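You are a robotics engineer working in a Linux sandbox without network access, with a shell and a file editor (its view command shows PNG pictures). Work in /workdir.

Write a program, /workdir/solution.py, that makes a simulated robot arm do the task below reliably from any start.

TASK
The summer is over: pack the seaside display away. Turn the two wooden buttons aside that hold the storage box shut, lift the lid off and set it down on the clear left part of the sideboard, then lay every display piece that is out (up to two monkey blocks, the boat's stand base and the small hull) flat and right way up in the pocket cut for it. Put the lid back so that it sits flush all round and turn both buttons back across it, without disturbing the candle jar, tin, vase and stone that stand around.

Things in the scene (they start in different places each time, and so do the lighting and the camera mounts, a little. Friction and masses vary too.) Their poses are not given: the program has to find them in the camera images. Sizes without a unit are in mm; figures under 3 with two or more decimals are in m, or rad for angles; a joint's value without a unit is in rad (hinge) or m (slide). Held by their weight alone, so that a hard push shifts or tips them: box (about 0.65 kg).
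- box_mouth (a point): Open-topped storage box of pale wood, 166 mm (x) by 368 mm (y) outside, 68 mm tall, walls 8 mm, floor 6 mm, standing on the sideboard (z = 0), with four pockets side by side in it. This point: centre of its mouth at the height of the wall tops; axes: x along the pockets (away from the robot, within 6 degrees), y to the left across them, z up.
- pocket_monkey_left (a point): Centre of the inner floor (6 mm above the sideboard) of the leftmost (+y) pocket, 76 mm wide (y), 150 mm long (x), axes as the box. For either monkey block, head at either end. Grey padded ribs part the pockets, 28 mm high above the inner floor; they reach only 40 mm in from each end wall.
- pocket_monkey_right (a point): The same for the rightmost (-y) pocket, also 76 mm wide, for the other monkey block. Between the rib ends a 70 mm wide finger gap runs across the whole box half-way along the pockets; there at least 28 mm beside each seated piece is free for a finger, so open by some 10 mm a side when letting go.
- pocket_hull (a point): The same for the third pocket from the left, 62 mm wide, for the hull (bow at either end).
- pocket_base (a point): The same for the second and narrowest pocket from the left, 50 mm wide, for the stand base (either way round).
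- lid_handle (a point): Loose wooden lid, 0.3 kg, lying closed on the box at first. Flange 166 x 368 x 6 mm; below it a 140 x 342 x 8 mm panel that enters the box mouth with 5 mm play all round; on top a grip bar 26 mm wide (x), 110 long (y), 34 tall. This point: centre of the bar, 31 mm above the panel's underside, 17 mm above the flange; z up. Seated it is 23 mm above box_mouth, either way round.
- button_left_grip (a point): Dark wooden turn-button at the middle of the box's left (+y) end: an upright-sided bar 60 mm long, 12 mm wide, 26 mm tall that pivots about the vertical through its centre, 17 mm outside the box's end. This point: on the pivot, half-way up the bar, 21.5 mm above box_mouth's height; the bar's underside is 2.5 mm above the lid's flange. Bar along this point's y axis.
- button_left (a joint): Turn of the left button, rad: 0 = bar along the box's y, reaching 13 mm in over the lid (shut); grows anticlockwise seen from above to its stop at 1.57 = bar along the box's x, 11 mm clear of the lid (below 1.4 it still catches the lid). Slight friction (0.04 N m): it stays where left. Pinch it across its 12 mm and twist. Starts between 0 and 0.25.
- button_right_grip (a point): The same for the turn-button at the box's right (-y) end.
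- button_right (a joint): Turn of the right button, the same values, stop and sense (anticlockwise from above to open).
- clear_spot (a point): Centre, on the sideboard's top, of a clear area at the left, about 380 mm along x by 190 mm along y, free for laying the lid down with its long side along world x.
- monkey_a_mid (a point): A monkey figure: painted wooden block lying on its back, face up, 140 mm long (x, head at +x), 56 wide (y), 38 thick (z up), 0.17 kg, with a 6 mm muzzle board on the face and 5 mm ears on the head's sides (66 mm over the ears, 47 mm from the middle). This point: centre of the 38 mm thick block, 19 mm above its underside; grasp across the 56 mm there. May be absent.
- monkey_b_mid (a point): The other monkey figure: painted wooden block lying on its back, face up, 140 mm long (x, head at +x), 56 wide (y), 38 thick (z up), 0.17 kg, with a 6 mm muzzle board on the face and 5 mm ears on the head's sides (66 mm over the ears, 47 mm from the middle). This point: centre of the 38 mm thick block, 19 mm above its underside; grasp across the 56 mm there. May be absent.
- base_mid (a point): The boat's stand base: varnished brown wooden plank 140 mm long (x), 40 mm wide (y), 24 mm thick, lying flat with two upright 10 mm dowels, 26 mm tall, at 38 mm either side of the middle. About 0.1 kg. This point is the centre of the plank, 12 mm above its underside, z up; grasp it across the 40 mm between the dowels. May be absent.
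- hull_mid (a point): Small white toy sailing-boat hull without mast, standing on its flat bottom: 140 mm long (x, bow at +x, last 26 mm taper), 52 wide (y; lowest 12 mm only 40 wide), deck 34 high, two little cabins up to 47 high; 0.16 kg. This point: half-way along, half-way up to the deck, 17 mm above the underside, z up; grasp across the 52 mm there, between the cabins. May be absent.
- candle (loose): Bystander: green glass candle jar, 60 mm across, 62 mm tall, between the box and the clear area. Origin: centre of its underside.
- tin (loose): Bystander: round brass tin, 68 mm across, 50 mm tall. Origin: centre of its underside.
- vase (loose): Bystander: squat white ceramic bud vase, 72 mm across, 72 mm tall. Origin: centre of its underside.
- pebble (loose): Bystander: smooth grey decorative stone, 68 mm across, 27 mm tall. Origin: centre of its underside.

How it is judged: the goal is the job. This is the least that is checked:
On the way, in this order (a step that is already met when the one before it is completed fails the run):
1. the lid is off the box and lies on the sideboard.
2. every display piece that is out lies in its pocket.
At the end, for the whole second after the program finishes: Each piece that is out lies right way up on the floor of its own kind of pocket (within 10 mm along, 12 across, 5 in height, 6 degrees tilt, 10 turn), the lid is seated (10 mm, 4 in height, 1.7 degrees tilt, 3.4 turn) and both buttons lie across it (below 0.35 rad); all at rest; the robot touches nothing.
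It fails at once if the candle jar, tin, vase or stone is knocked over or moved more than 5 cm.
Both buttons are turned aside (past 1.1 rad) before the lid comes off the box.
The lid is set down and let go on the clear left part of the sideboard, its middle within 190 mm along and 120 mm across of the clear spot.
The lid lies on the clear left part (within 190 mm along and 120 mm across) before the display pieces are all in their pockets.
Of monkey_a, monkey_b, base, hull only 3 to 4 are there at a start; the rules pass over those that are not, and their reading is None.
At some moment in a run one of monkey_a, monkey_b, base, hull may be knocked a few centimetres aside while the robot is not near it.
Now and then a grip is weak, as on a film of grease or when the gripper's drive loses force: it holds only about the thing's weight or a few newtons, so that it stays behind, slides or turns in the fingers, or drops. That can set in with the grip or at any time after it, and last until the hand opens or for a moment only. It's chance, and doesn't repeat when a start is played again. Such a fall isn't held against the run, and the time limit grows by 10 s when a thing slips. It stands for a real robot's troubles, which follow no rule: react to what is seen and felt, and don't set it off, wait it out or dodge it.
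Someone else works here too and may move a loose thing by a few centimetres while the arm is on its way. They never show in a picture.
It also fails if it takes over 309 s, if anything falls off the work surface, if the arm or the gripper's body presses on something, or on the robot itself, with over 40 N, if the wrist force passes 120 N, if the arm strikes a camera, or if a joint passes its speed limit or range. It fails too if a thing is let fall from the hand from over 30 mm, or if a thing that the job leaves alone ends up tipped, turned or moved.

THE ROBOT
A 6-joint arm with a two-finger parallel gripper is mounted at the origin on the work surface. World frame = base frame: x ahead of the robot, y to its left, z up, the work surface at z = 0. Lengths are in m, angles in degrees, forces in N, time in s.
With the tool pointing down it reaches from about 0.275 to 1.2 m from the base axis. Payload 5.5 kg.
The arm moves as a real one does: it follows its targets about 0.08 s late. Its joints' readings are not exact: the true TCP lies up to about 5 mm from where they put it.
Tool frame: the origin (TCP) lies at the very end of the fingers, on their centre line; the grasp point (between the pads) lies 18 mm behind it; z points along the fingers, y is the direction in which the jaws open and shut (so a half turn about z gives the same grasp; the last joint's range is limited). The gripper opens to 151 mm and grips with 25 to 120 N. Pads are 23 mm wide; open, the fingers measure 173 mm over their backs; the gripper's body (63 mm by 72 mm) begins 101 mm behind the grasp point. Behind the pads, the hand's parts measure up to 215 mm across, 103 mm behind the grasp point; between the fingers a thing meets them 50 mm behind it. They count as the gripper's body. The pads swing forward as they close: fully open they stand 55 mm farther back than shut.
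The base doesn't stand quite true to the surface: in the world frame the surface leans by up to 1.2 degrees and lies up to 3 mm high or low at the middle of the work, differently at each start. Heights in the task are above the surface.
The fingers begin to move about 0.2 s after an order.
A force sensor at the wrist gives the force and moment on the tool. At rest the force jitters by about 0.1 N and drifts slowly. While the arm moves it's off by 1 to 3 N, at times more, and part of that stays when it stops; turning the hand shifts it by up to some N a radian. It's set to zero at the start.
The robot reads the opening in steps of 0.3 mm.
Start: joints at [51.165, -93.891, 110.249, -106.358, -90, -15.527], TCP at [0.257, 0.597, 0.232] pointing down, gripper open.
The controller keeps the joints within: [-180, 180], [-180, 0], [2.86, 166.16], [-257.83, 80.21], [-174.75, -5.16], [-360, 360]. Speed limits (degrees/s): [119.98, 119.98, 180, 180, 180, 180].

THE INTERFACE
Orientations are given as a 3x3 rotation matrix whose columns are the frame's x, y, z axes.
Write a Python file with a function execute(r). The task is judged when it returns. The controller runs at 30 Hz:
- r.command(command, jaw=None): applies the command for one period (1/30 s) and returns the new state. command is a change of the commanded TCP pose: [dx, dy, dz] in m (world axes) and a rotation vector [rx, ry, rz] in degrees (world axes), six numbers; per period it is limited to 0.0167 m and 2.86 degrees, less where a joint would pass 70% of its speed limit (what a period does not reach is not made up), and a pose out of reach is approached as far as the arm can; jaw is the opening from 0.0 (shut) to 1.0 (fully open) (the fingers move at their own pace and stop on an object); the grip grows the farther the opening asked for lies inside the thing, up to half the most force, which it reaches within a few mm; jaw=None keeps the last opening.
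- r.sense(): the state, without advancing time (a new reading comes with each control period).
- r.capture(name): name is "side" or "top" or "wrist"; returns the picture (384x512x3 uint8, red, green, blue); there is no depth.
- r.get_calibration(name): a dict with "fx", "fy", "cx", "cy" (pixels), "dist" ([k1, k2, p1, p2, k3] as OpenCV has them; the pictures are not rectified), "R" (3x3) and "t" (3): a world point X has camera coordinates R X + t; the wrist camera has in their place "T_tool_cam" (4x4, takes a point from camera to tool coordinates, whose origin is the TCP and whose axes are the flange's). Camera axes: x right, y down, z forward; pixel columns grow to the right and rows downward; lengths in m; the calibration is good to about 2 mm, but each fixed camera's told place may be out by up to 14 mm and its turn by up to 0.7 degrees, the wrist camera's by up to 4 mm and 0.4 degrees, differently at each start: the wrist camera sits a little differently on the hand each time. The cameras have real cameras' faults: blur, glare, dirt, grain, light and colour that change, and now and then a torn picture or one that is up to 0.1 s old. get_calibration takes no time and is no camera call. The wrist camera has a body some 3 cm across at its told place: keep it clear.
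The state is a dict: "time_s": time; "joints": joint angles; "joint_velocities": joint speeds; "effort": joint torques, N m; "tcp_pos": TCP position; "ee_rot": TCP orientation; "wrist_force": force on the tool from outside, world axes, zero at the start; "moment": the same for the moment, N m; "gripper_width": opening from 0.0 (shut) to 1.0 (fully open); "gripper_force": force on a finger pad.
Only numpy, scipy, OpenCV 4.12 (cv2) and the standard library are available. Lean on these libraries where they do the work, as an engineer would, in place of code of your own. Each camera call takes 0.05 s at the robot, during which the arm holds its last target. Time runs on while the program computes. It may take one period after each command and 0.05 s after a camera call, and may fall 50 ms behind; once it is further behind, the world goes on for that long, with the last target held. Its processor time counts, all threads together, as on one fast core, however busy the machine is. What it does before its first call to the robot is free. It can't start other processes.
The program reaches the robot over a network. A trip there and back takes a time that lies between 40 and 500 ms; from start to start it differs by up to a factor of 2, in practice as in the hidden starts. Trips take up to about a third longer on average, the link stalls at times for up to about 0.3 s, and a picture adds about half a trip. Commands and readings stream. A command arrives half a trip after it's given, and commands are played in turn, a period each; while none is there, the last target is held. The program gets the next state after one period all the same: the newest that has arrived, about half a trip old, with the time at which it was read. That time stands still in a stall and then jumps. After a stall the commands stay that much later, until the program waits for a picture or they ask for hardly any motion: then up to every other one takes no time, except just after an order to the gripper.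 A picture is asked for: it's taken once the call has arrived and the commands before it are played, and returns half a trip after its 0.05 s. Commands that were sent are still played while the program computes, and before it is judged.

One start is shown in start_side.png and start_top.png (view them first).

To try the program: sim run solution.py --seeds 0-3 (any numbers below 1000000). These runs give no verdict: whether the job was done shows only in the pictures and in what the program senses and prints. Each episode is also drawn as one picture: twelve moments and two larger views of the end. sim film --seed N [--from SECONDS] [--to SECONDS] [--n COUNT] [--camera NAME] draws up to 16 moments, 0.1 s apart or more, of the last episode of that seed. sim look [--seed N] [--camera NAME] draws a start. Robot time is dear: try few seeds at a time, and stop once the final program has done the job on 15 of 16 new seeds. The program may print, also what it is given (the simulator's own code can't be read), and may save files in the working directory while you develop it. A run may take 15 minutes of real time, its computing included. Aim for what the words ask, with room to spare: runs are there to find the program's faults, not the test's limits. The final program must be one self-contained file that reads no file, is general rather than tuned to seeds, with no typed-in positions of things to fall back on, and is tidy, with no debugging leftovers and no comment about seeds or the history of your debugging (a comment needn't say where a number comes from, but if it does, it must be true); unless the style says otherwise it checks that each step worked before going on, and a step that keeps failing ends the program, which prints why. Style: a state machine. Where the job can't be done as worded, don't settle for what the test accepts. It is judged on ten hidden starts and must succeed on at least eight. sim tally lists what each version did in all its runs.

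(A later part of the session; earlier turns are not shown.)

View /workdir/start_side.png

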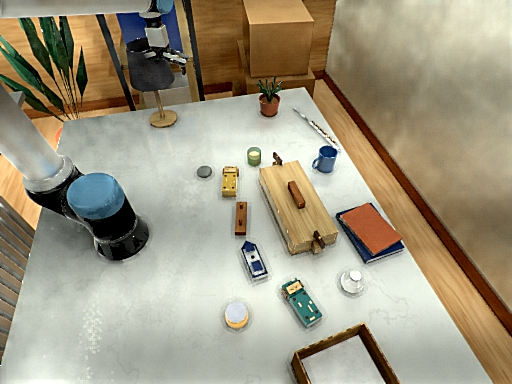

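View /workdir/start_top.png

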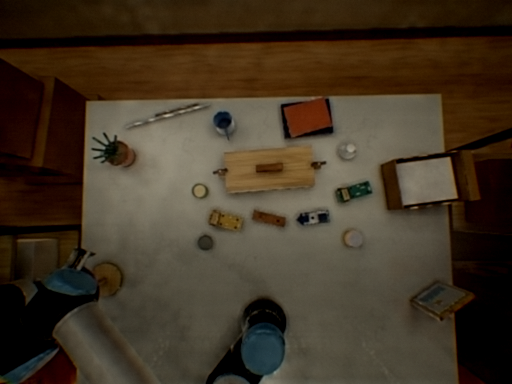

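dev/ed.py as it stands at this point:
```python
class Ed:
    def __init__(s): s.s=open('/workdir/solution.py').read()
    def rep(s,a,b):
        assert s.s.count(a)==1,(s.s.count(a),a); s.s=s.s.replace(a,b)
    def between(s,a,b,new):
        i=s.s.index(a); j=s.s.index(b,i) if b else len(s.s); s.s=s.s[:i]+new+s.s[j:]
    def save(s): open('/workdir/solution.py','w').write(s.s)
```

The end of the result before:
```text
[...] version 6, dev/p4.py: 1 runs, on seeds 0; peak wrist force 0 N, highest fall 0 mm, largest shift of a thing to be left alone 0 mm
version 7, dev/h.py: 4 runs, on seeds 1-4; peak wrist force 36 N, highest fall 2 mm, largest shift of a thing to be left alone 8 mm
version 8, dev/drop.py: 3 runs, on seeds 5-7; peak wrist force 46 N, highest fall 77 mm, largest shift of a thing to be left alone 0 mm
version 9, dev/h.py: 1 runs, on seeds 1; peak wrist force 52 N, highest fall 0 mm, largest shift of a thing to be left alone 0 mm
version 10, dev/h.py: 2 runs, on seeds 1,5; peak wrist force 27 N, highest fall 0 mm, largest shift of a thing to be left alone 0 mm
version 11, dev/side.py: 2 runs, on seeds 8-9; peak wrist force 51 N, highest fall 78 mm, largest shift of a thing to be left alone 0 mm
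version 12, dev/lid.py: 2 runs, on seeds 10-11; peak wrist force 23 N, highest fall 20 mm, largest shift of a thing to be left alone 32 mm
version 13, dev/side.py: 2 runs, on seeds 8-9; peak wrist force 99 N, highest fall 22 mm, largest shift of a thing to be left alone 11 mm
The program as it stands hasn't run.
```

```bash
cd /workdir; sed -n 1000,1301p solution.py
```

```bash
cd /workdir; ls data pics | head -150; nproc; grep -h "fit" data/s*.txt | wc -l; sed -n '/tipped by the test/,$p' data/s8s*.txt | head -150
```

```text
        raise Setback("the box is not to be seen")

    def calibrate(self):
        """View the lid from around to learn the camera's mount and the table's plane."""
        arm, lid = self.arm, self.lid
        views, hands = [], []
        for height, yaw in ((0.30, 0), (0.17, 0), (0.17, -np.pi), (0.26, -np.pi / 2)):
            self.stand_over(lid.pose[:2, 3], height, yaw)
            if not self.see(lambda view: fit([view], lid.shape, lid.pose, LYING, capture=8.0).score > 0.55):
                raise Setback("the lid is not where it was", self.find_box)
            views.append(self.view)
            hands.append(arm.reading())
        T, mount, skew = adjust(views, hands, arm.mount, lid.shape, arm.table @ lid.pose)
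        if min(rate([view], lid.shape, T).score for view in views) < GOOD_FIT:
            raise Setback("the views of the lid disagree", self.find_box)
        box = T @ pose(z=-SEAT_HEIGHT, yaw=-np.pi / 2)
        arm.mount, arm.skew, arm.table = mount, skew, box @ inv(upright(box, 0))
        for view in views:
            view.camera = inv(arm.table) @ view.camera
        lid.pose = inv(arm.table) @ T
        for button, side in zip(self.buttons, (-1, 1)):
            button.pose = upright(box, 0) @ pose(0, side * PIVOT_Y, 0, np.pi / 2)
        if not self.locate_box_by_buttons(views[:3]):
            raise Setback("the buttons are not to be seen", self.find_box)
        return self.turn(self.buttons, BUTTON_OPEN, self.find_clear_spot)

    def turn(self, buttons, angle, then):
        """The state that turns these buttons to `angle` and goes on with `then`."""
        self.turns, self.after_turns = [(button, angle) for button in buttons], then
        return self.turn_button

    def turn_button(self):
        """Pinch the next button, twist it and see that it has turned."""
        if not self.turns:
            return self.after_turns
        arm = self.arm
        button, goal = self.turns[0]
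        self.thing = button

        def hand(angle):
            return pose(*button.pose[:3, 3], heading(self.box.pose) + angle - np.pi / 2) @ button.hand()

        def inspect():
            self.travel(raised(hand(self.button_angle(button)), 45 * MM), 38 * MM)
            if not self.see(lambda view: self.locate_button(button, [view])):
                raise Setback("cannot make it out")
            return self.button_angle(button)

        angle = inspect()
        if abs(angle - goal) > 0.08:
            arm.move(raised(hand(angle), 24 * MM))
            if not arm.feel(hand(angle), 6):
                arm.move(raised(arm.pose, 30 * MM))
                raise Setback("a finger landed on something")
            arm.set_jaw(button.width - 6 * MM)
            force, torque = arm.force, arm.state["moment"][2]
            arm.move(hand(goal), watch=lambda: norm(arm.force - force) < 25
                     and abs(arm.state["moment"][2] - torque) < 0.5)
            arm.settle()
            arm.set_jaw(30 * MM)
            button.pose = upright(arm.pose, button.pose[2, 3])
            if abs(inspect() - goal) > 0.08:
                raise Setback("it did not turn all the way")
        self.turns.pop(0)
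        return self.turn_button

    def find_clear_spot(self):
        """Choose the middle of the free part of the table left of the box for the lid."""
        self.thing, cell = self.lid, 3 * MM
        centre = self.box.pose[:2, 3] + [-0.08, 0.43]
        taken, xs, ys = clutter(self.look_at(centre, 0.40, -np.pi / 2), centre, (0.34, 0.26), cell)
        footprint = np.ones((round(0.166 / cell), round(0.368 / cell)))
        taken = cv2.dilate(taken.astype(np.uint8), footprint, borderValue=1)
        room = cv2.distanceTransform(1 - taken, cv2.DIST_L2, 5) * cell
        if room.max() < 15 * MM:
            raise Setback("no room for the lid")
        spots = np.dstack(np.meshgrid(xs, ys))[room > min(0.8 * room.max(), 40 * MM)]
        self.clear_spot = pose(*spots[norm(spots - spots.mean(0), axis=1).argmin()])
        return self.grasp

    def check_shut(self):
        """Last look at the lid and both buttons."""
        self.thing = self.lid
        self.stand_over(self.box.pose[:2, 3], 0.22)
        if not self.see(lambda view: self.locate(self.lid, view, spread=ASKEW)
                        and self.locate_box_by_buttons([view])):
            raise Setback("cannot make out the lid and the buttons")
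        loose = [button for button in self.buttons if self.button_angle(button) > 0.25]
        if loose:
            raise Setback("a button is not across the lid", self.turn(loose, BUTTON_SHUT, self.check_shut))
        if not self.is_at(self.lid, self.destination(self.lid)):
            raise Setback("the lid is not seated")
        return None

    # -------------------------------------------------------------- states: the pieces

    def survey(self):
        """Look over the table around the box for the pieces that have not been seen yet."""
        self.thing = self.box
        self.surveys += 1
        for side in (0.12, -0.24) if self.surveys % 2 else (-0.32, 0.04):
            missing = [piece for piece in self.pieces if piece.pose is None]
            if not missing:
                break
            centre = apply(self.box.pose, np.array([-0.15, side, 0]))
            view = self.look_at(centre, 0.30)
            for piece in missing:
                others = self.others(piece)
                guesses = [T for T in search(view, piece.shape, centre, (0.17, 0.36), piece.shape.yaws, 6)
                           if min(shape.clearance(P, apply(T, piece.shape.paint * [1, 1, 0.2]))
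                                  for shape, P in others) > 0]
                found = best_fit([view], piece.shape, guesses, LYING, others, 0.3)
                if found and found.score < SURE_FIT:
                    piece.pose = found.pose
                    found = self.locate(piece, self.look_at(piece.pose[:2, 3], 0.15))
                piece.pose = found.pose if found and found.score > 0.57 else None
        if sum(piece.pose is not None for piece in self.pieces) < 3:
            raise Setback("fewer than three pieces are to be seen")
        return self.next_piece

    def next_piece(self):
        """Choose the nearest piece that is out; before closing, look once more for a fourth."""
        out = [piece for piece in self.pieces if piece.pose is not None and piece not in self.packed]
        if not out:
            return self.survey if len(self.packed) < 4 and self.surveys < 2 else self.check_packed
        self.thing = min(out, key=lambda piece: (piece.hemmed_in, distance(piece.pose, self.arm.pose)))
        return self.grasp

    def check_packed(self):
        """See that every piece still lies in its pocket and the buttons are clear of the mouth."""
        self.thing = self.box
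        self.stand_over(self.box.pose[:2, 3], 0.19)
        if not self.see(lambda view: self.locate_box(view)
                        and all(self.locate_button(button, [view]) for button in self.buttons)):
            raise Setback("cannot make out the box")
        for piece in self.packed:
            if not (self.locate(piece, self.view, 15 * MM, 10 * DEG)
                    and self.is_at(piece, self.destination(piece))):
                self.thing = piece
                self.packed.remove(piece)
                raise Setback("it is not in its pocket", self.find_lost)
        catching = [button for button in self.buttons if self.button_angle(button) < 1.42]
        if catching:
            raise Setback("a button is in the way", self.turn(catching, BUTTON_OPEN, self.check_packed))
        self.thing, self.closing = self.lid, True
        return self.grasp

    # -------------------------------------------------------------- states: moving a thing

    def grasp(self):
        """Lower the open fingers around the thing by feel and close them."""
        arm, thing = self.arm, self.thing
        hand, opening, shift, grip = self.aim()
        first_time = not thing.hemmed_in
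        thing.hemmed_in = abs(shift) > OFF_CENTRE
        if thing.hemmed_in and first_time and not self.places:
            return self.next_piece      # another piece first: its place will do for changing grip
        above = hand @ pose(z=(inv(hand) @ arm.target)[2, 3])
        arm.jaw = opening
        arm.move(above)
        arm.set_jaw(opening)
        if not arm.feel(hand, 5):
            arm.move(above)
            thing.avoid.append(shift)
            raise Setback("a finger landed on something")
        arm.set_jaw(thing.width - 15 * MM)
        if abs(arm.opening - thing.width) > 6 * MM or arm.state["gripper_force"] < 15:
            arm.set_jaw(opening)
            arm.move(above)
            raise Setback("the fingers did not get a firm hold",
                          None if tilt(thing.pose) < FLAT else self.find_lost)
        self.grip, self.picked, thing.avoid = grip, thing.pose, []
        if thing in self.pieces and not (thing.hemmed_in or self.in_box(thing)) and tilt(thing.pose) < FLAT:
            self.places.append(upright(thing.pose, 0))
        return self.lift

    def lift(self):
        """Lift a little and see that the thing has come along."""
        self.carry(raised(self.arm.target, 20 * MM))
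        if self.thing.facing:
            return self.tip_upright
        self.check_grip()
        return self.bring

    def bring(self):
        """Carry the thing over everything to above its destination."""
        self.carry_over(self.hand_for(self.destination(self.thing)))
        return self.set_down

    def set_down(self):
        """Line the thing up by sight, lower it by feel and let go once it stands."""
        arm, thing = self.arm, self.thing
        for _ in range(4):
            if thing is self.lid:
                self.check_grip()
            else:
                self.check_grip(also=self.locate_box)
            goal = self.destination(thing)
            aimed, hand = arm.target, self.hand_for(goal, RIM_HEIGHT + 14 * MM - goal[2, 3])
            self.carry(at_height(hand, max(aimed[2, 3], hand[2, 3])))
            self.carry(hand)
            if distance(hand, aimed) < 2.5 * MM:
                break
        doubt = (12 if goal is self.clear_spot else 6) * MM     # in the height of what it lands on
        if not arm.feel(self.hand_for(goal, doubt), 6):
            self.carry_over(arm.target)
            if goal is self.clear_spot:
                self.clear_spot = pose(y=20 * MM) @ goal        # the candle stands on the box's side
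            if thing is self.lid and self.closing:
                raise Setback("it does not go in", self.put_back)
            raise Setback("it landed on something")
        arm.feel(self.hand_for(goal, -doubt), 4, 0.012, 2 * MM)
        self.let_go()
        return self.check_placed

    def check_placed(self):
        """See that the thing lies where it was meant to."""
        thing = self.thing
        if thing is self.lid:
            self.stand_over(thing.pose[:2, 3], 0.20 if self.closing else 0.28)
            seen = self.see(lambda view: self.locate(thing, view, 30 * MM, 10 * DEG, ASKEW))
        else:
            self.travel(at_height(self.arm.target, TRAVEL_HEIGHT), thing.width + 40 * MM)
            seen = self.see(lambda view: self.locate_box(view)
                            and self.locate(thing, view, 15 * MM, 10 * DEG))
        if not (seen and rate([self.view], thing.shape, thing.pose, self.others(thing)).score > 0.58
                and self.is_at(thing, self.destination(thing))):
            raise Setback("it does not lie as it should", self.find_lost)
        return self.after_placing()

    def after_placing(self):
        """The state that follows once the thing lies at its destination."""
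        if self.thing is not self.lid:
            self.packed.append(self.thing)
            return self.next_piece
        return self.turn(self.buttons[::-1], BUTTON_SHUT, self.check_shut) if self.closing else self.survey

    # -------------------------------------------------------------- states: recovery

    def put_back(self):
        """Set a badly held thing down, to grip it afresh."""
        arm, thing = self.arm, self.thing
        goal = upright(arm.pose @ self.grip, self.picked[2, 3])
        if distance(goal, self.picked) > 30 * MM or tilt(self.picked) > FLAT or thing.hemmed_in:
            goal = self.clear_spot if thing is self.lid else self.free_place()
            self.carry_over(self.hand_for(goal))
        arm.feel(at_height(arm.target, (goal @ thing.hand())[2, 3] - 5 * MM), 8)
        self.let_go()
        thing.pose = upright(thing.pose, goal[2, 3])
        return self.check_packed if goal is self.clear_spot and self.closing else self.grasp

    def find_lost(self):
        """Look from two sides for a thing that has fallen, has been moved or lies askew."""
        last, thing = self.thing.pose[:2, 3], self.thing.original
        self.thing, self.grip = thing, None
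        height = 0.24 + 0.05 * self.setbacks[f"find_lost ({thing.name})"]
        views = [self.look_at(last, height, yaw) for yaw in (-np.pi / 2, 0)]
        if thing is not self.lid and rate(views, self.box.shape, self.box.pose).seen > 0.8:
            self.locate_box(views[1])
        options = []
        for form in [thing] if thing is self.lid else [thing, thing.on_side(1), thing.on_side(-1)]:
            guesses = [T for z in (0, 30 * MM, 60 * MM) for T in
                       search(views[1], form.shape, (*last, z), [0.6 * height] * 2, form.shape.yaws, 3)]
            found = fit_askew(views, form.shape, guesses, self.others(thing))
            if found and tilt(found.pose) < 60 * DEG:
                options.append((found.score - 0.05 * tilt(found.pose), form, found.pose))
                if found.score > SURE_FIT:
                    break
        if not options:
            raise Setback("it is not to be seen")
        _, self.thing, self.thing.pose = max(options, key=lambda option: option[0])
        goal = self.destination(thing)
        if self.thing is thing and goal is not self.clear_spot and self.is_at(thing, goal):
            return self.after_placing()
        return self.grasp

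    def tip_upright(self):
        """Stand a piece that lay on its side on an edge, past its balance, and let it settle."""
        arm, thing = self.arm, self.thing
        others, places = self.others(thing) + self.bystanders, self.places or [self.free_place()]
        outline = np.vstack([apply(inv(self.grip), hand_points(thing.width + 10 * MM)), thing.shape.points])
        # Its top is turned towards the robot, so that the hand leans away from the robot.
        lean = pose(yaw=thing.facing * np.pi / 2) @ twist([0, 0, 0, thing.facing * 52 * DEG, 0, 0])

        def merit(spot):
            room = min(shape.clearance(T, apply(spot @ lean, outline)) for shape, T in others)
            return min(room, 20 * MM) - 0.02 * min(distance(spot, place) for place in places)

        spot = max((pose(place[0, 3] - back * MM, place[1, 3] + aside * MM) for place, back, aside
                    in product(places, (15, 40, 65, 90), (0, -30, 30))), key=merit)
        if merit(spot) < 3 * MM:
            raise Setback("no room to turn it upright", self.put_back)
        hand = spot @ lean @ inv(self.grip)
        self.carry_over(hand)
        self.carry(raised(hand, 50 * MM))
        arm.feel(hand, 4, 0.02, 3 * MM)
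        self.let_go(5 * MM)
        return self.find_lost


def execute(r):
    Job(r).run()
```

```text
data:
p0.pkl
p1.pkl
p2_1000.pkl
p2_2498.pkl
p2_2926.pkl
p2_427.pkl
p3.pkl
s0.pkl
s0.txt
s1.pkl
s1.txt
s10l.pkl
s10l.txt
s11l.pkl
s11l.txt
s2.pkl
s2.txt
s3.pkl
s3.txt
s4.pkl
s4.txt
s5.pkl
s5.txt
s5d.pkl
s5d.txt
s6d.pkl
s6d.txt
s7d.pkl
s7d.txt
s8s.pkl
s8s.txt
s9s.pkl
s9s.txt

pics:
a.png
b.png
film_13_1.png
film_13_2.png
film_13_3.png
film_13_4.png
film_14_1.png
film_17_5.png
film_17_6.png
film_17_7.png
film_18_1.png
film_19_5.png
film_1_0.png
film_21_8.png
film_21_9.png
film_23_10.png
film_23_11.png
film_25_8.png
film_25_9.png
film_2_0.png
film_3_1.png
film_4_5.png
film_5_20.png
film_6_15.png
film_7_0.png
film_8_0.png
film_9_0.png
look_1.png
look_10.png
look_11.png
look_12.png
look_13.png
look_14.png
look_15.png
look_16.png
look_17.png
look_18.png
look_19.png
look_2.png
look_20.png
look_21.png
look_22.png
look_23.png
look_24.png
look_25.png
look_26.png
look_27.png
look_28.png
look_29.png
look_3.png
look_30.png
look_31.png
look_32.png
look_33.png
look_4.png
look_5.png
look_6.png
look_7.png
look_8.png
look_9.png
4
961
```

```bash
cd /workdir; python3 - <<'E'
import glob,re,collections
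d=collections.defaultdict(list)
for f in sorted(glob.glob('data/s*.txt')):
    st=None
    for l in open(f):
        p=l.split()
        m=re.match(r'\s*[\d.]+ \[\d+\] (\w+) (.*)',l)
        if m: st=m.group(1); continue
        m=re.search(r'fit (.*?) \d+ ([\d.]+) seen',l)
        if m and st=='grasp': d[m.group(1)].append((float(m.group(2)),f[5:-4]))
for k,v in d.items(): print(k,len(v),sorted(v)[:14])
E
grep -n "askew" data/s*.txt | cut -c1-170 | tail -50
```

```bash
cd /workdir; cat dev/t11.py; cat dev/off.py; tail -70 data/s8s.txt | cut -c1-150
```

```text
lid 28 [(0.62, 's6d'), (0.63, 's6d'), (0.64, 's10l'), (0.67, 's10l'), (0.68, 's10l'), (0.68, 's9s'), (0.69, 's3'), (0.7, 's1'), (0.71, 's10l'), (0.71, 's11l'), (0.71, 's4'), (0.72, 's4'), (0.72, 's7d'), (0.73, 's11l')]
hull 14 [(0.76, 's5'), (0.76, 's9s'), (0.77, 's7d'), (0.78, 's1'), (0.78, 's8s'), (0.79, 's0'), (0.79, 's8s'), (0.8, 's11l'), (0.8, 's2'), (0.8, 's3'), (0.8, 's4'), (0.8, 's9s'), (0.81, 's10l'), (0.83, 's2')]
stand base 21 [(0.45, 's8s'), (0.46, 's8s'), (0.46, 's8s'), (0.47, 's8s'), (0.48, 's8s'), (0.56, 's6d'), (0.57, 's8s'), (0.69, 's5'), (0.73, 's6d'), (0.73, 's6d'), (0.78, 's3'), (0.8, 's11l'), (0.8, 's3'), (0.81, 's1')]
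teal monkey 15 [(0.62, 's5'), (0.73, 's0'), (0.75, 's6d'), (0.79, 's1'), (0.79, 's2'), (0.8, 's10l'), (0.81, 's0'), (0.81, 's3'), (0.81, 's4'), (0.82, 's11l'), (0.82, 's6d'), (0.82, 's9s'), (0.83, 's2'), (0.84, 's7d')]
yellow monkey 10 [(0.48, 's7d'), (0.77, 's0'), (0.79, 's4'), (0.8, 's3'), (0.8, 's5'), (0.81, 's11l'), (0.82, 's2'), (0.82, 's6d'), (0.83, 's7d'), (0.84, 's7d')]
side 3 [(0.59, 's8s'), (0.59, 's9s'), (0.63, 's9s')]
data/s10l.txt:29:  39.9 [15]     askew lid 9 0.72 seen 1.27 [519.5 116.9  49.7] [151.3  14.1  -6.3]
data/s10l.txt:165: 142.2 [44]     askew lid 9 0.75 seen 1.27 [646.9  13.5  81.4] [102.5  -6.9  -9.5]
data/s11l.txt:29:  40.6 [15]     askew lid 9 0.77 seen 1.33 [561.8 402.1  -0.6] [157.9   0.2   0.6]
data/s11l.txt:188: 154.7 [47]     askew lid 9 0.77 seen 1.27 [540.9 360.4  -1.4] [172.1  -0.1  -0.2]
data/s8s.txt:60:  82.7 [23]     askew hull 6 None None None
data/s8s.txt:61:  82.7 [23]     askew side 9 0.72 seen 0.93 [ 445.1 -158.9    3.2] [74.4 -0.4 -8.8]
data/s8s.txt:71: 103.2 [26]     askew hull 4 0.83 seen 1.87 [ 372.1 -153.6    1.8] [90.1 -0.8  1.6]
data/s8s.txt:113: 155.8 [35]     askew stand base 9 0.69 seen 1.44 [414.4 -24.1   8.8] [66.  -0.2  6.8]
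data/s9s.txt:60:  75.7 [22]     askew teal monkey 9 None None None
data/s9s.txt:61:  75.7 [22]     askew side 8 0.69 seen 0.64 [ 521.7 -395.     1.7] [102.6  -2.1  -4. ]
data/s9s.txt:71:  95.8 [25]     askew teal monkey 9 0.88 seen 1.64 [ 550.8 -388.9   -0.4] [89.5  0.3  1.6]
data/s9s.txt:113: 147.5 [34]     askew hull 1 0.48 seen 1.72 [381.8  -6.4  15.2] [-70.6  -2.   70. ]
data/s9s.txt:114: 147.5 [34]     askew side 9 0.68 seen 0.86 [374.7   6.7   4.9] [109.2   0.2 -10.3]
data/s9s.txt:124: 168.2 [37]     askew hull 8 0.84 seen 1.87 [ 556.6 -387.5    1.3] [89.9 -1.1  0.5]
```

```text
from off import *
import sys
ims=[]
def lost(sd,k,n):
    d=load(sd); vs=[sview(d,k-1),sview(d,k)]; P=d['shots'][k]['poses']; sh=SH[n]; last=P[n][:3,3]
    b=best_fit(vs,SH['box'],[P['box']],LYING,capture=5.); 
    print('box moved',(b.pose-P['box'])[:3,3]*1e3)
    others=[(SH[m],b.pose@inv(P['box'])@T) for m,T in P.items() if T is not None and m!=n]
    t=time.process_time()
    g=[T for z in (0,.03,.06) for T in search(vs[1],sh,(*last[:2],z),(.15,.15),np.arange(0,180,5)*DEG,2)]; t1=time.process_time()
    f=fit_any_way(vs,sh,both_ways(g),others)
    print(sd,k,n,f and ('%.2f'%f.score,f.pose[:3,3]*1e3,Rotation.from_matrix(f.pose[:3,:3]).as_euler('ZYX',degrees=True)),'%.1f %.1f'%(t1-t,time.process_time()-t1))
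    for v in vs: ims.append(draw(v,[(sh,f.pose)] if f else [],1.25)[:350])
if __name__=='__main__':
  for a in (('6d',23,'stand base'),('6d',30,'stand base'),('6d',39,'teal monkey'),('7d',33,'yellow monkey'),('5d',26,'hull'),('6d',35,'yellow monkey')): lost(*a)
  mont(ims,'../pics/a.png')
  sh=SH['stand base']
  for sd in ('0','1','3','6d','7d'):
    d=load(sd); prev=None
    for k,s in enumerate(d['shots']):
        fs=[f for n,f in s['fits'] if n=='stand base']
        if fs and s['grip'] is not None and d['shots'][k-1]['grip'] is None: G=s['grip']
        if fs and s['grip'] is not None:
            v=sview(d,k); E=s['hand']@G; out=[]
            for g,sp,c in [(E,HELD,1.5)]+[(E@pose(x),HELD,1.5) for x in (-.002,.002)]+[(E@twist([0,0,0,0,p*DEG,0]),SLIPPED,3.) for p in (-5,5)]:
                f=fit([v],sh,g,sp,(),c); o=inv(E)@f.pose; out.append('%.2f x%4.1f z%4.1f p%4.1f'%(f.score,o[0,3]*1e3,o[2,3]*1e3,rotvec(o)[1]/DEG))
            print(sd,k,' | '.join(out))
import sys; sys.path.insert(0,'/workdir')
from solution import *; from mont import *; import pickle,glob,time
np.set_printoptions(precision=1,suppress=True,linewidth=200)
SH={'box':box_shape(),'lid':lid_shape(),'left button':button_shape(),'right button':button_shape(),'teal monkey':monkey_shape((130,215)),'yellow monkey':monkey_shape((28,75)),'hull':hull_shape(),'stand base':base_shape()}
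def wview(im,cal,hand,opening,cam=None):
    v=View(im,cal,hand@np.array(cal['T_tool_cam']) if cam is None else cam)
    for p in hand_outline(opening): v.mask(apply(hand,p))
    return v
def sview(d,k):
    s=d['shots'][k]
    if s['name']!='wrist': return fview(s['im'],d['cal'][s['name']])
    return wview(s['im'],d['cal']['wrist'],s['hand'],s['opening'],s['cam'])
def fview(im,c):
    T=np.eye(4); T[:3,:3]=c['R']; T[:3,3]=c['t']; return View(im,c,inv(T))
def pview(c,s):
    T=np.eye(4); T[:3,:3]=s[2]['ee_rot']; T[:3,3]=s[2]['tcp_pos']; return wview(s[1],c['wrist'],T,s[2]['gripper_width']*.151)
def draw(v,items,scale=1.5,label=''):
    im=(np.clip(v.rgb/1.15,0,1)**1.2*255).astype(np.uint8)
    cv2.drawContours(im,cv2.findContours(v.free,cv2.RETR_LIST,1)[0],-1,(255,0,255),1)
    im=cv2.resize(im,None,fx=scale,fy=scale,interpolation=cv2.INTER_CUBIC)
    for m,T in items:
        ma=v.match(m,T,1.); uv=v.project(apply(T,m.points[ma.index]))
        for p,ww in zip(uv,ma.strength): cv2.circle(im,tuple(np.round(((p+.5)*scale-.5)*8).astype(int)),7,(0,255,0) if ww>.4 else (255,0,0),-1,cv2.LINE_AA,3)
    cv2.putText(im,label,(5,20),0,.6,(255,255,0),2)
    return im
def load(s): return pickle.load(open('/workdir/data/s%s.pkl'%s,'rb'))
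if __name__=='__main__':
    d=load(sys.argv[1]); ks=eval('np.r_[%s]'%sys.argv[2]); sc=float(sys.argv[3]) if len(sys.argv)>3 else 1.25
    mont([draw(sview(d,k),[(SH[n],f[0]) for n,f in d['shots'][k]['fits'] if f],sc,'%d t=%.0f'%(k,d['shots'][k]['state']['time_s'])) for k in ks],'/workdir/pics/a.png',int(1930/512/sc))
 115.8 [30]     fit hull 4 0.69 seen 0.67 [646.4 -30.4  84.3] yaw -176.6 tilt 0.5
 115.8 [30]     fit box 3 0.73 seen 0.36 [643.    3.7   1.5] yaw 3.3 tilt 0.0
 115.8 [30]     grip [ 0.   0.2 -1.8] tilt 0.1 w 50.3 f 63
 119.9 [30]     feel True [-0.2  0.1  1. ] [-0.5  0.6 -1.9]
 120.6 [30]     feel False [ 0.2 -0.   6.9] [-5.8  1.6 16.8]
 121.7 [30] check_placed hull
 122.5 [31]     fit box 3 0.79 seen 0.43 [642.8   3.6   1.1] yaw 3.3 tilt 0.0
 122.5 [31]     fit hull 3 0.69 seen 0.92 [644.8 -30.5   7.2] yaw -176.6 tilt 0.0
 122.5 [31]     is_at hull True [-0.  -0.1  0.1] tilt 0.0 yaw 0.1
 122.5 [31] next_piece hull
 122.5 [31] grasp stand base
 125.7 [32]     fit stand base 3 0.81 seen 0.60 [434.4 -27.2  -0.1] yaw 72.0 tilt 0.0
 125.7 [32]     neighbours []
 125.7 [32]     grasp shift 0 gap 13
 129.2 [32]     feel True [-0.1  0.   0.4] [ 1.1  1.4 -0.3]
 129.8 [32] lift stand base
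 130.5 [33]     fit stand base 3 0.65 seen 0.45 [434.9 -26.5  19.1] yaw 72.1 tilt 0.0
 130.5 [33]     fit stand base 4 0.64 seen 0.45 [435.2 -26.3  17.9] yaw 72.1 tilt 0.7
 130.5 [33]     grip [-0.8  0.3  0.7] tilt 0.0 w 37.6 f 61
 131.5 [33]     feel True [-0.1  0.1  0.8] [ 1.1  1.1 -1.5]
 139.4 [33]     feel True [-0.1  0.   0.3] [ 0.3  0.4 -0.5]
 149.1 [33]     feel False [ 8.7  1.  37.3] [-0.2  0.9 -1.6]
 149.1 [33] TIP stand base
 150.4 [33] find_lost stand base
 155.8 [35]     askew stand base 9 0.69 seen 1.44 [414.4 -24.1   8.8] [66.  -0.2  6.8]
 155.8 [35]     is_at stand base False [-229.7  -54.     1.6] tilt 6.8 yaw 62.7
 155.8 [35] grasp stand base
 161.1 [36]     fit stand base 3 0.57 seen 0.59 [414.2 -23.9   8.2] yaw 66.1 tilt 7.1
 161.1 [36]     neighbours []
 161.1 [36]     grasp shift 0 gap 13
 165.1 [36]     feel True [ 0.  -0.   0.5] [ 1.2  0.9 -0.7]
 165.6 [36] lift stand base
 166.4 [37]     fit stand base 3 None None None
 166.4 [37]     fit stand base 4 0.55 seen 0.47 [413.8 -22.8  15. ] yaw 66.4 tilt 7.4
 166.4 [37]     fit stand base 30 0.56 seen 0.46 [415.2 -19.5  12.8] yaw 66.4 tilt 8.3
 166.4 [37]     grip [-6.1  1.1 15. ] tilt 5.4 w 38.1 f 61
 166.4 [37] !!! it does not sit squarely in the fingers
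 166.4 [37] put_back stand base
 172.6 [37]     feel False [ 0.6 -0.2 15.9] [ 1.7  4.5 14. ]
 173.7 [37] grasp stand base
 175.5 [38]     fit stand base 3 0.48 seen 0.73 [441.  -39.2  -0. ] yaw 72.9 tilt 0.0
 175.5 [38]     neighbours []
 175.5 [38]     grasp shift 0 gap 13
 180.2 [38]     feel True [-0.   0.   0.9] [ 1.   1.1 -0.9]
 182.2 [38] !!! the fingers did not get a firm hold
 182.2 [38] grasp stand base
 183.9 [39]     fit stand base 3 0.47 seen 0.73 [449.  -41.   -0.1] yaw 72.3 tilt 0.0
 183.9 [39]     neighbours []
 183.9 [39]     grasp shift 0 gap 13
 187.7 [39]     feel True [-0.1  0.   0.4] [ 0.7  1.  -1. ]
 189.6 [39] !!! the fingers did not get a firm hold
 189.6 [39] grasp stand base
 191.4 [40]     fit stand base 3 0.45 seen 0.73 [456.6 -43.4  -0.1] yaw 72.3 tilt 0.0
 191.4 [40]     neighbours []
 191.4 [40]     grasp shift 0 gap 13
 195.0 [40]     feel True [-0.1  0.   0.8] [ 1.1  1.1 -0.8]
 196.9 [40] !!! the fingers did not get a firm hold
 196.9 [40] grasp stand base
 198.6 [41]     fit stand base 3 0.46 seen 0.73 [464.1 -45.9  -0.1] yaw 72.3 tilt 0.0
 198.6 [41]     neighbours []
 198.6 [41]     grasp shift 0 gap 13
 202.9 [41]     feel True [ 0.  -0.   0.9] [ 1.3  0.9 -0.7]
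 204.9 [41] !!! the fingers did not get a firm hold
 204.9 [41] grasp stand base
 206.7 [42]     fit stand base 3 0.46 seen 0.73 [471.8 -48.4  -0.1] yaw 72.4 tilt 0.0
 206.7 [42]     neighbours []
 206.7 [42]     grasp shift 0 gap 13
 210.3 [42]     feel True [-0.   0.   0.9] [ 1.   1.6 -1.1]
 212.2 [42] !!! the fingers did not get a firm hold
 212.2 [42] mount [ 0.8 -0.6 -0.1] table [-0.1  0.4  0. ] spot [485.1 444.2] cpu 70.2
```

```bash
cd /workdir/dev; python3 - <<'E'
from ed import Ed
e=Ed()
e.rep('''        if abs(arm.opening - thing.width) > 6 * MM or arm.state["gripper_force"] < 15:
            arm.set_jaw(opening)
            arm.move(above)
            raise Setback("the fingers did not get a firm hold",
                          None if tilt(thing.pose) < FLAT else self.find_lost)
''','''        as_expected = abs(arm.opening - thing.width) < 6 * MM
        if not as_expected or arm.state["gripper_force"] < 15:
            arm.set_jaw(opening)
            arm.move(above)
            if as_expected:
                raise Setback("the fingers did not get a firm hold")
            raise Setback("it does not lie the way it seemed to", self.find_lost)
''')
e.rep('''                if found.score > SURE_FIT:
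                    break
''','''                if found.score > SURE_FIT and tilt(found.pose) < FLAT:
                    break
''')
e.save()
E
cd /workdir; python3 - <<'E'
import ast,re,collections
s=open('solution.py').read(); t=ast.parse(s)
names=collections.Counter(re.findall(r'[A-Za-z_]\w*',s))
print([n for n,c in names.items() if c==1 and re.search(r'(def|class|import) %s\b|\b%s\s*=[^=]'%(n,n),s)])
print(max(len(l) for l in s.splitlines()), sum(len(l)>100 for l in s.splitlines()), sum(len(l)>105 for l in s.splitlines()))
E
python3 -m pyflakes solution.py; sim --help 2>&1 | head -30
```

```text
['keepdims', 'loss', 'borderValue', 'execute']
108 24 9
usage: sim [-h] {run,look,film,tally} ...

positional arguments:
  {run,look,film,tally}

options:
  -h, --help            show this help message and exit
```

```bash
cd /workdir; time sim run solution.py --seeds 100-103 2>&1 | tail -60; sim tally | tail -2
```

```text
seed 100: ran (165.39 s, 9.63 s of it while the program computed)
  peaks (forces smoothed over 0.04 s; joint_speed as a share of its limit): {'wrist_N': 18.96, 'joint_speed': 0.56}; upsets: ['hull knocked at 8.1 s']
  printed:
    33 s: bring (lid): it fell out of the hand
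    Packed 4 pieces and shut the box in 164 s.
seed 101: ran (142.69 s, 8.8 s of it while the program computed)
  peaks (forces smoothed over 0.04 s; joint_speed as a share of its limit): {'wrist_N': 23.74, 'joint_speed': 0.56}; upsets: ['monkey_a knocked at 30.4 s']
  printed:
    Packed 3 pieces and shut the box in 141 s.
seed 102: ran (140.21 s, 8.57 s of it while the program computed)
  peaks (forces smoothed over 0.04 s; joint_speed as a share of its limit): {'wrist_N': 20.18, 'joint_speed': 0.56}; upsets: ['base knocked at 10.8 s', 'monkey_b was moved 26 mm at 18.7 s']
  printed:
    Packed 3 pieces and shut the box in 139 s.
seed 103: ran (150.3 s, 8.37 s of it while the program computed)
  peaks (forces smoothed over 0.04 s; joint_speed as a share of its limit): {'wrist_N': 27.87, 'joint_speed': 0.56}; upsets: ['monkey_a was moved 18 mm at 11.8 s', 'monkey_b knocked at 23.4 s']
  printed:
    Packed 3 pieces and shut the box in 149 s.
seed 100 drawn, picture: /workdir/pics/film_29_100.png
seed 101 drawn, picture: /workdir/pics/film_29_101.png
seed 102 drawn, picture: /workdir/pics/film_29_102.png
seed 103 drawn, picture: /workdir/pics/film_29_103.png
4 run
version 13, dev/side.py: 2 runs, on seeds 8-9; peak wrist force 99 N, highest fall 22 mm, largest shift of a thing to be left alone 11 mm
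version 14, solution.py as it stands: 4 runs, on seeds 100-103; peak wrist force 28 N, highest fall 5 mm, largest shift of a thing to be left alone 0 mm

real	8m29.372s
user	0m0.099s
sys	0m0.020s
```

View /workdir/pics/film_29_100.png

View /workdir/pics/film_29_101.png

View /workdir/pics/film_29_102.png

View /workdir/pics/film_29_103.png

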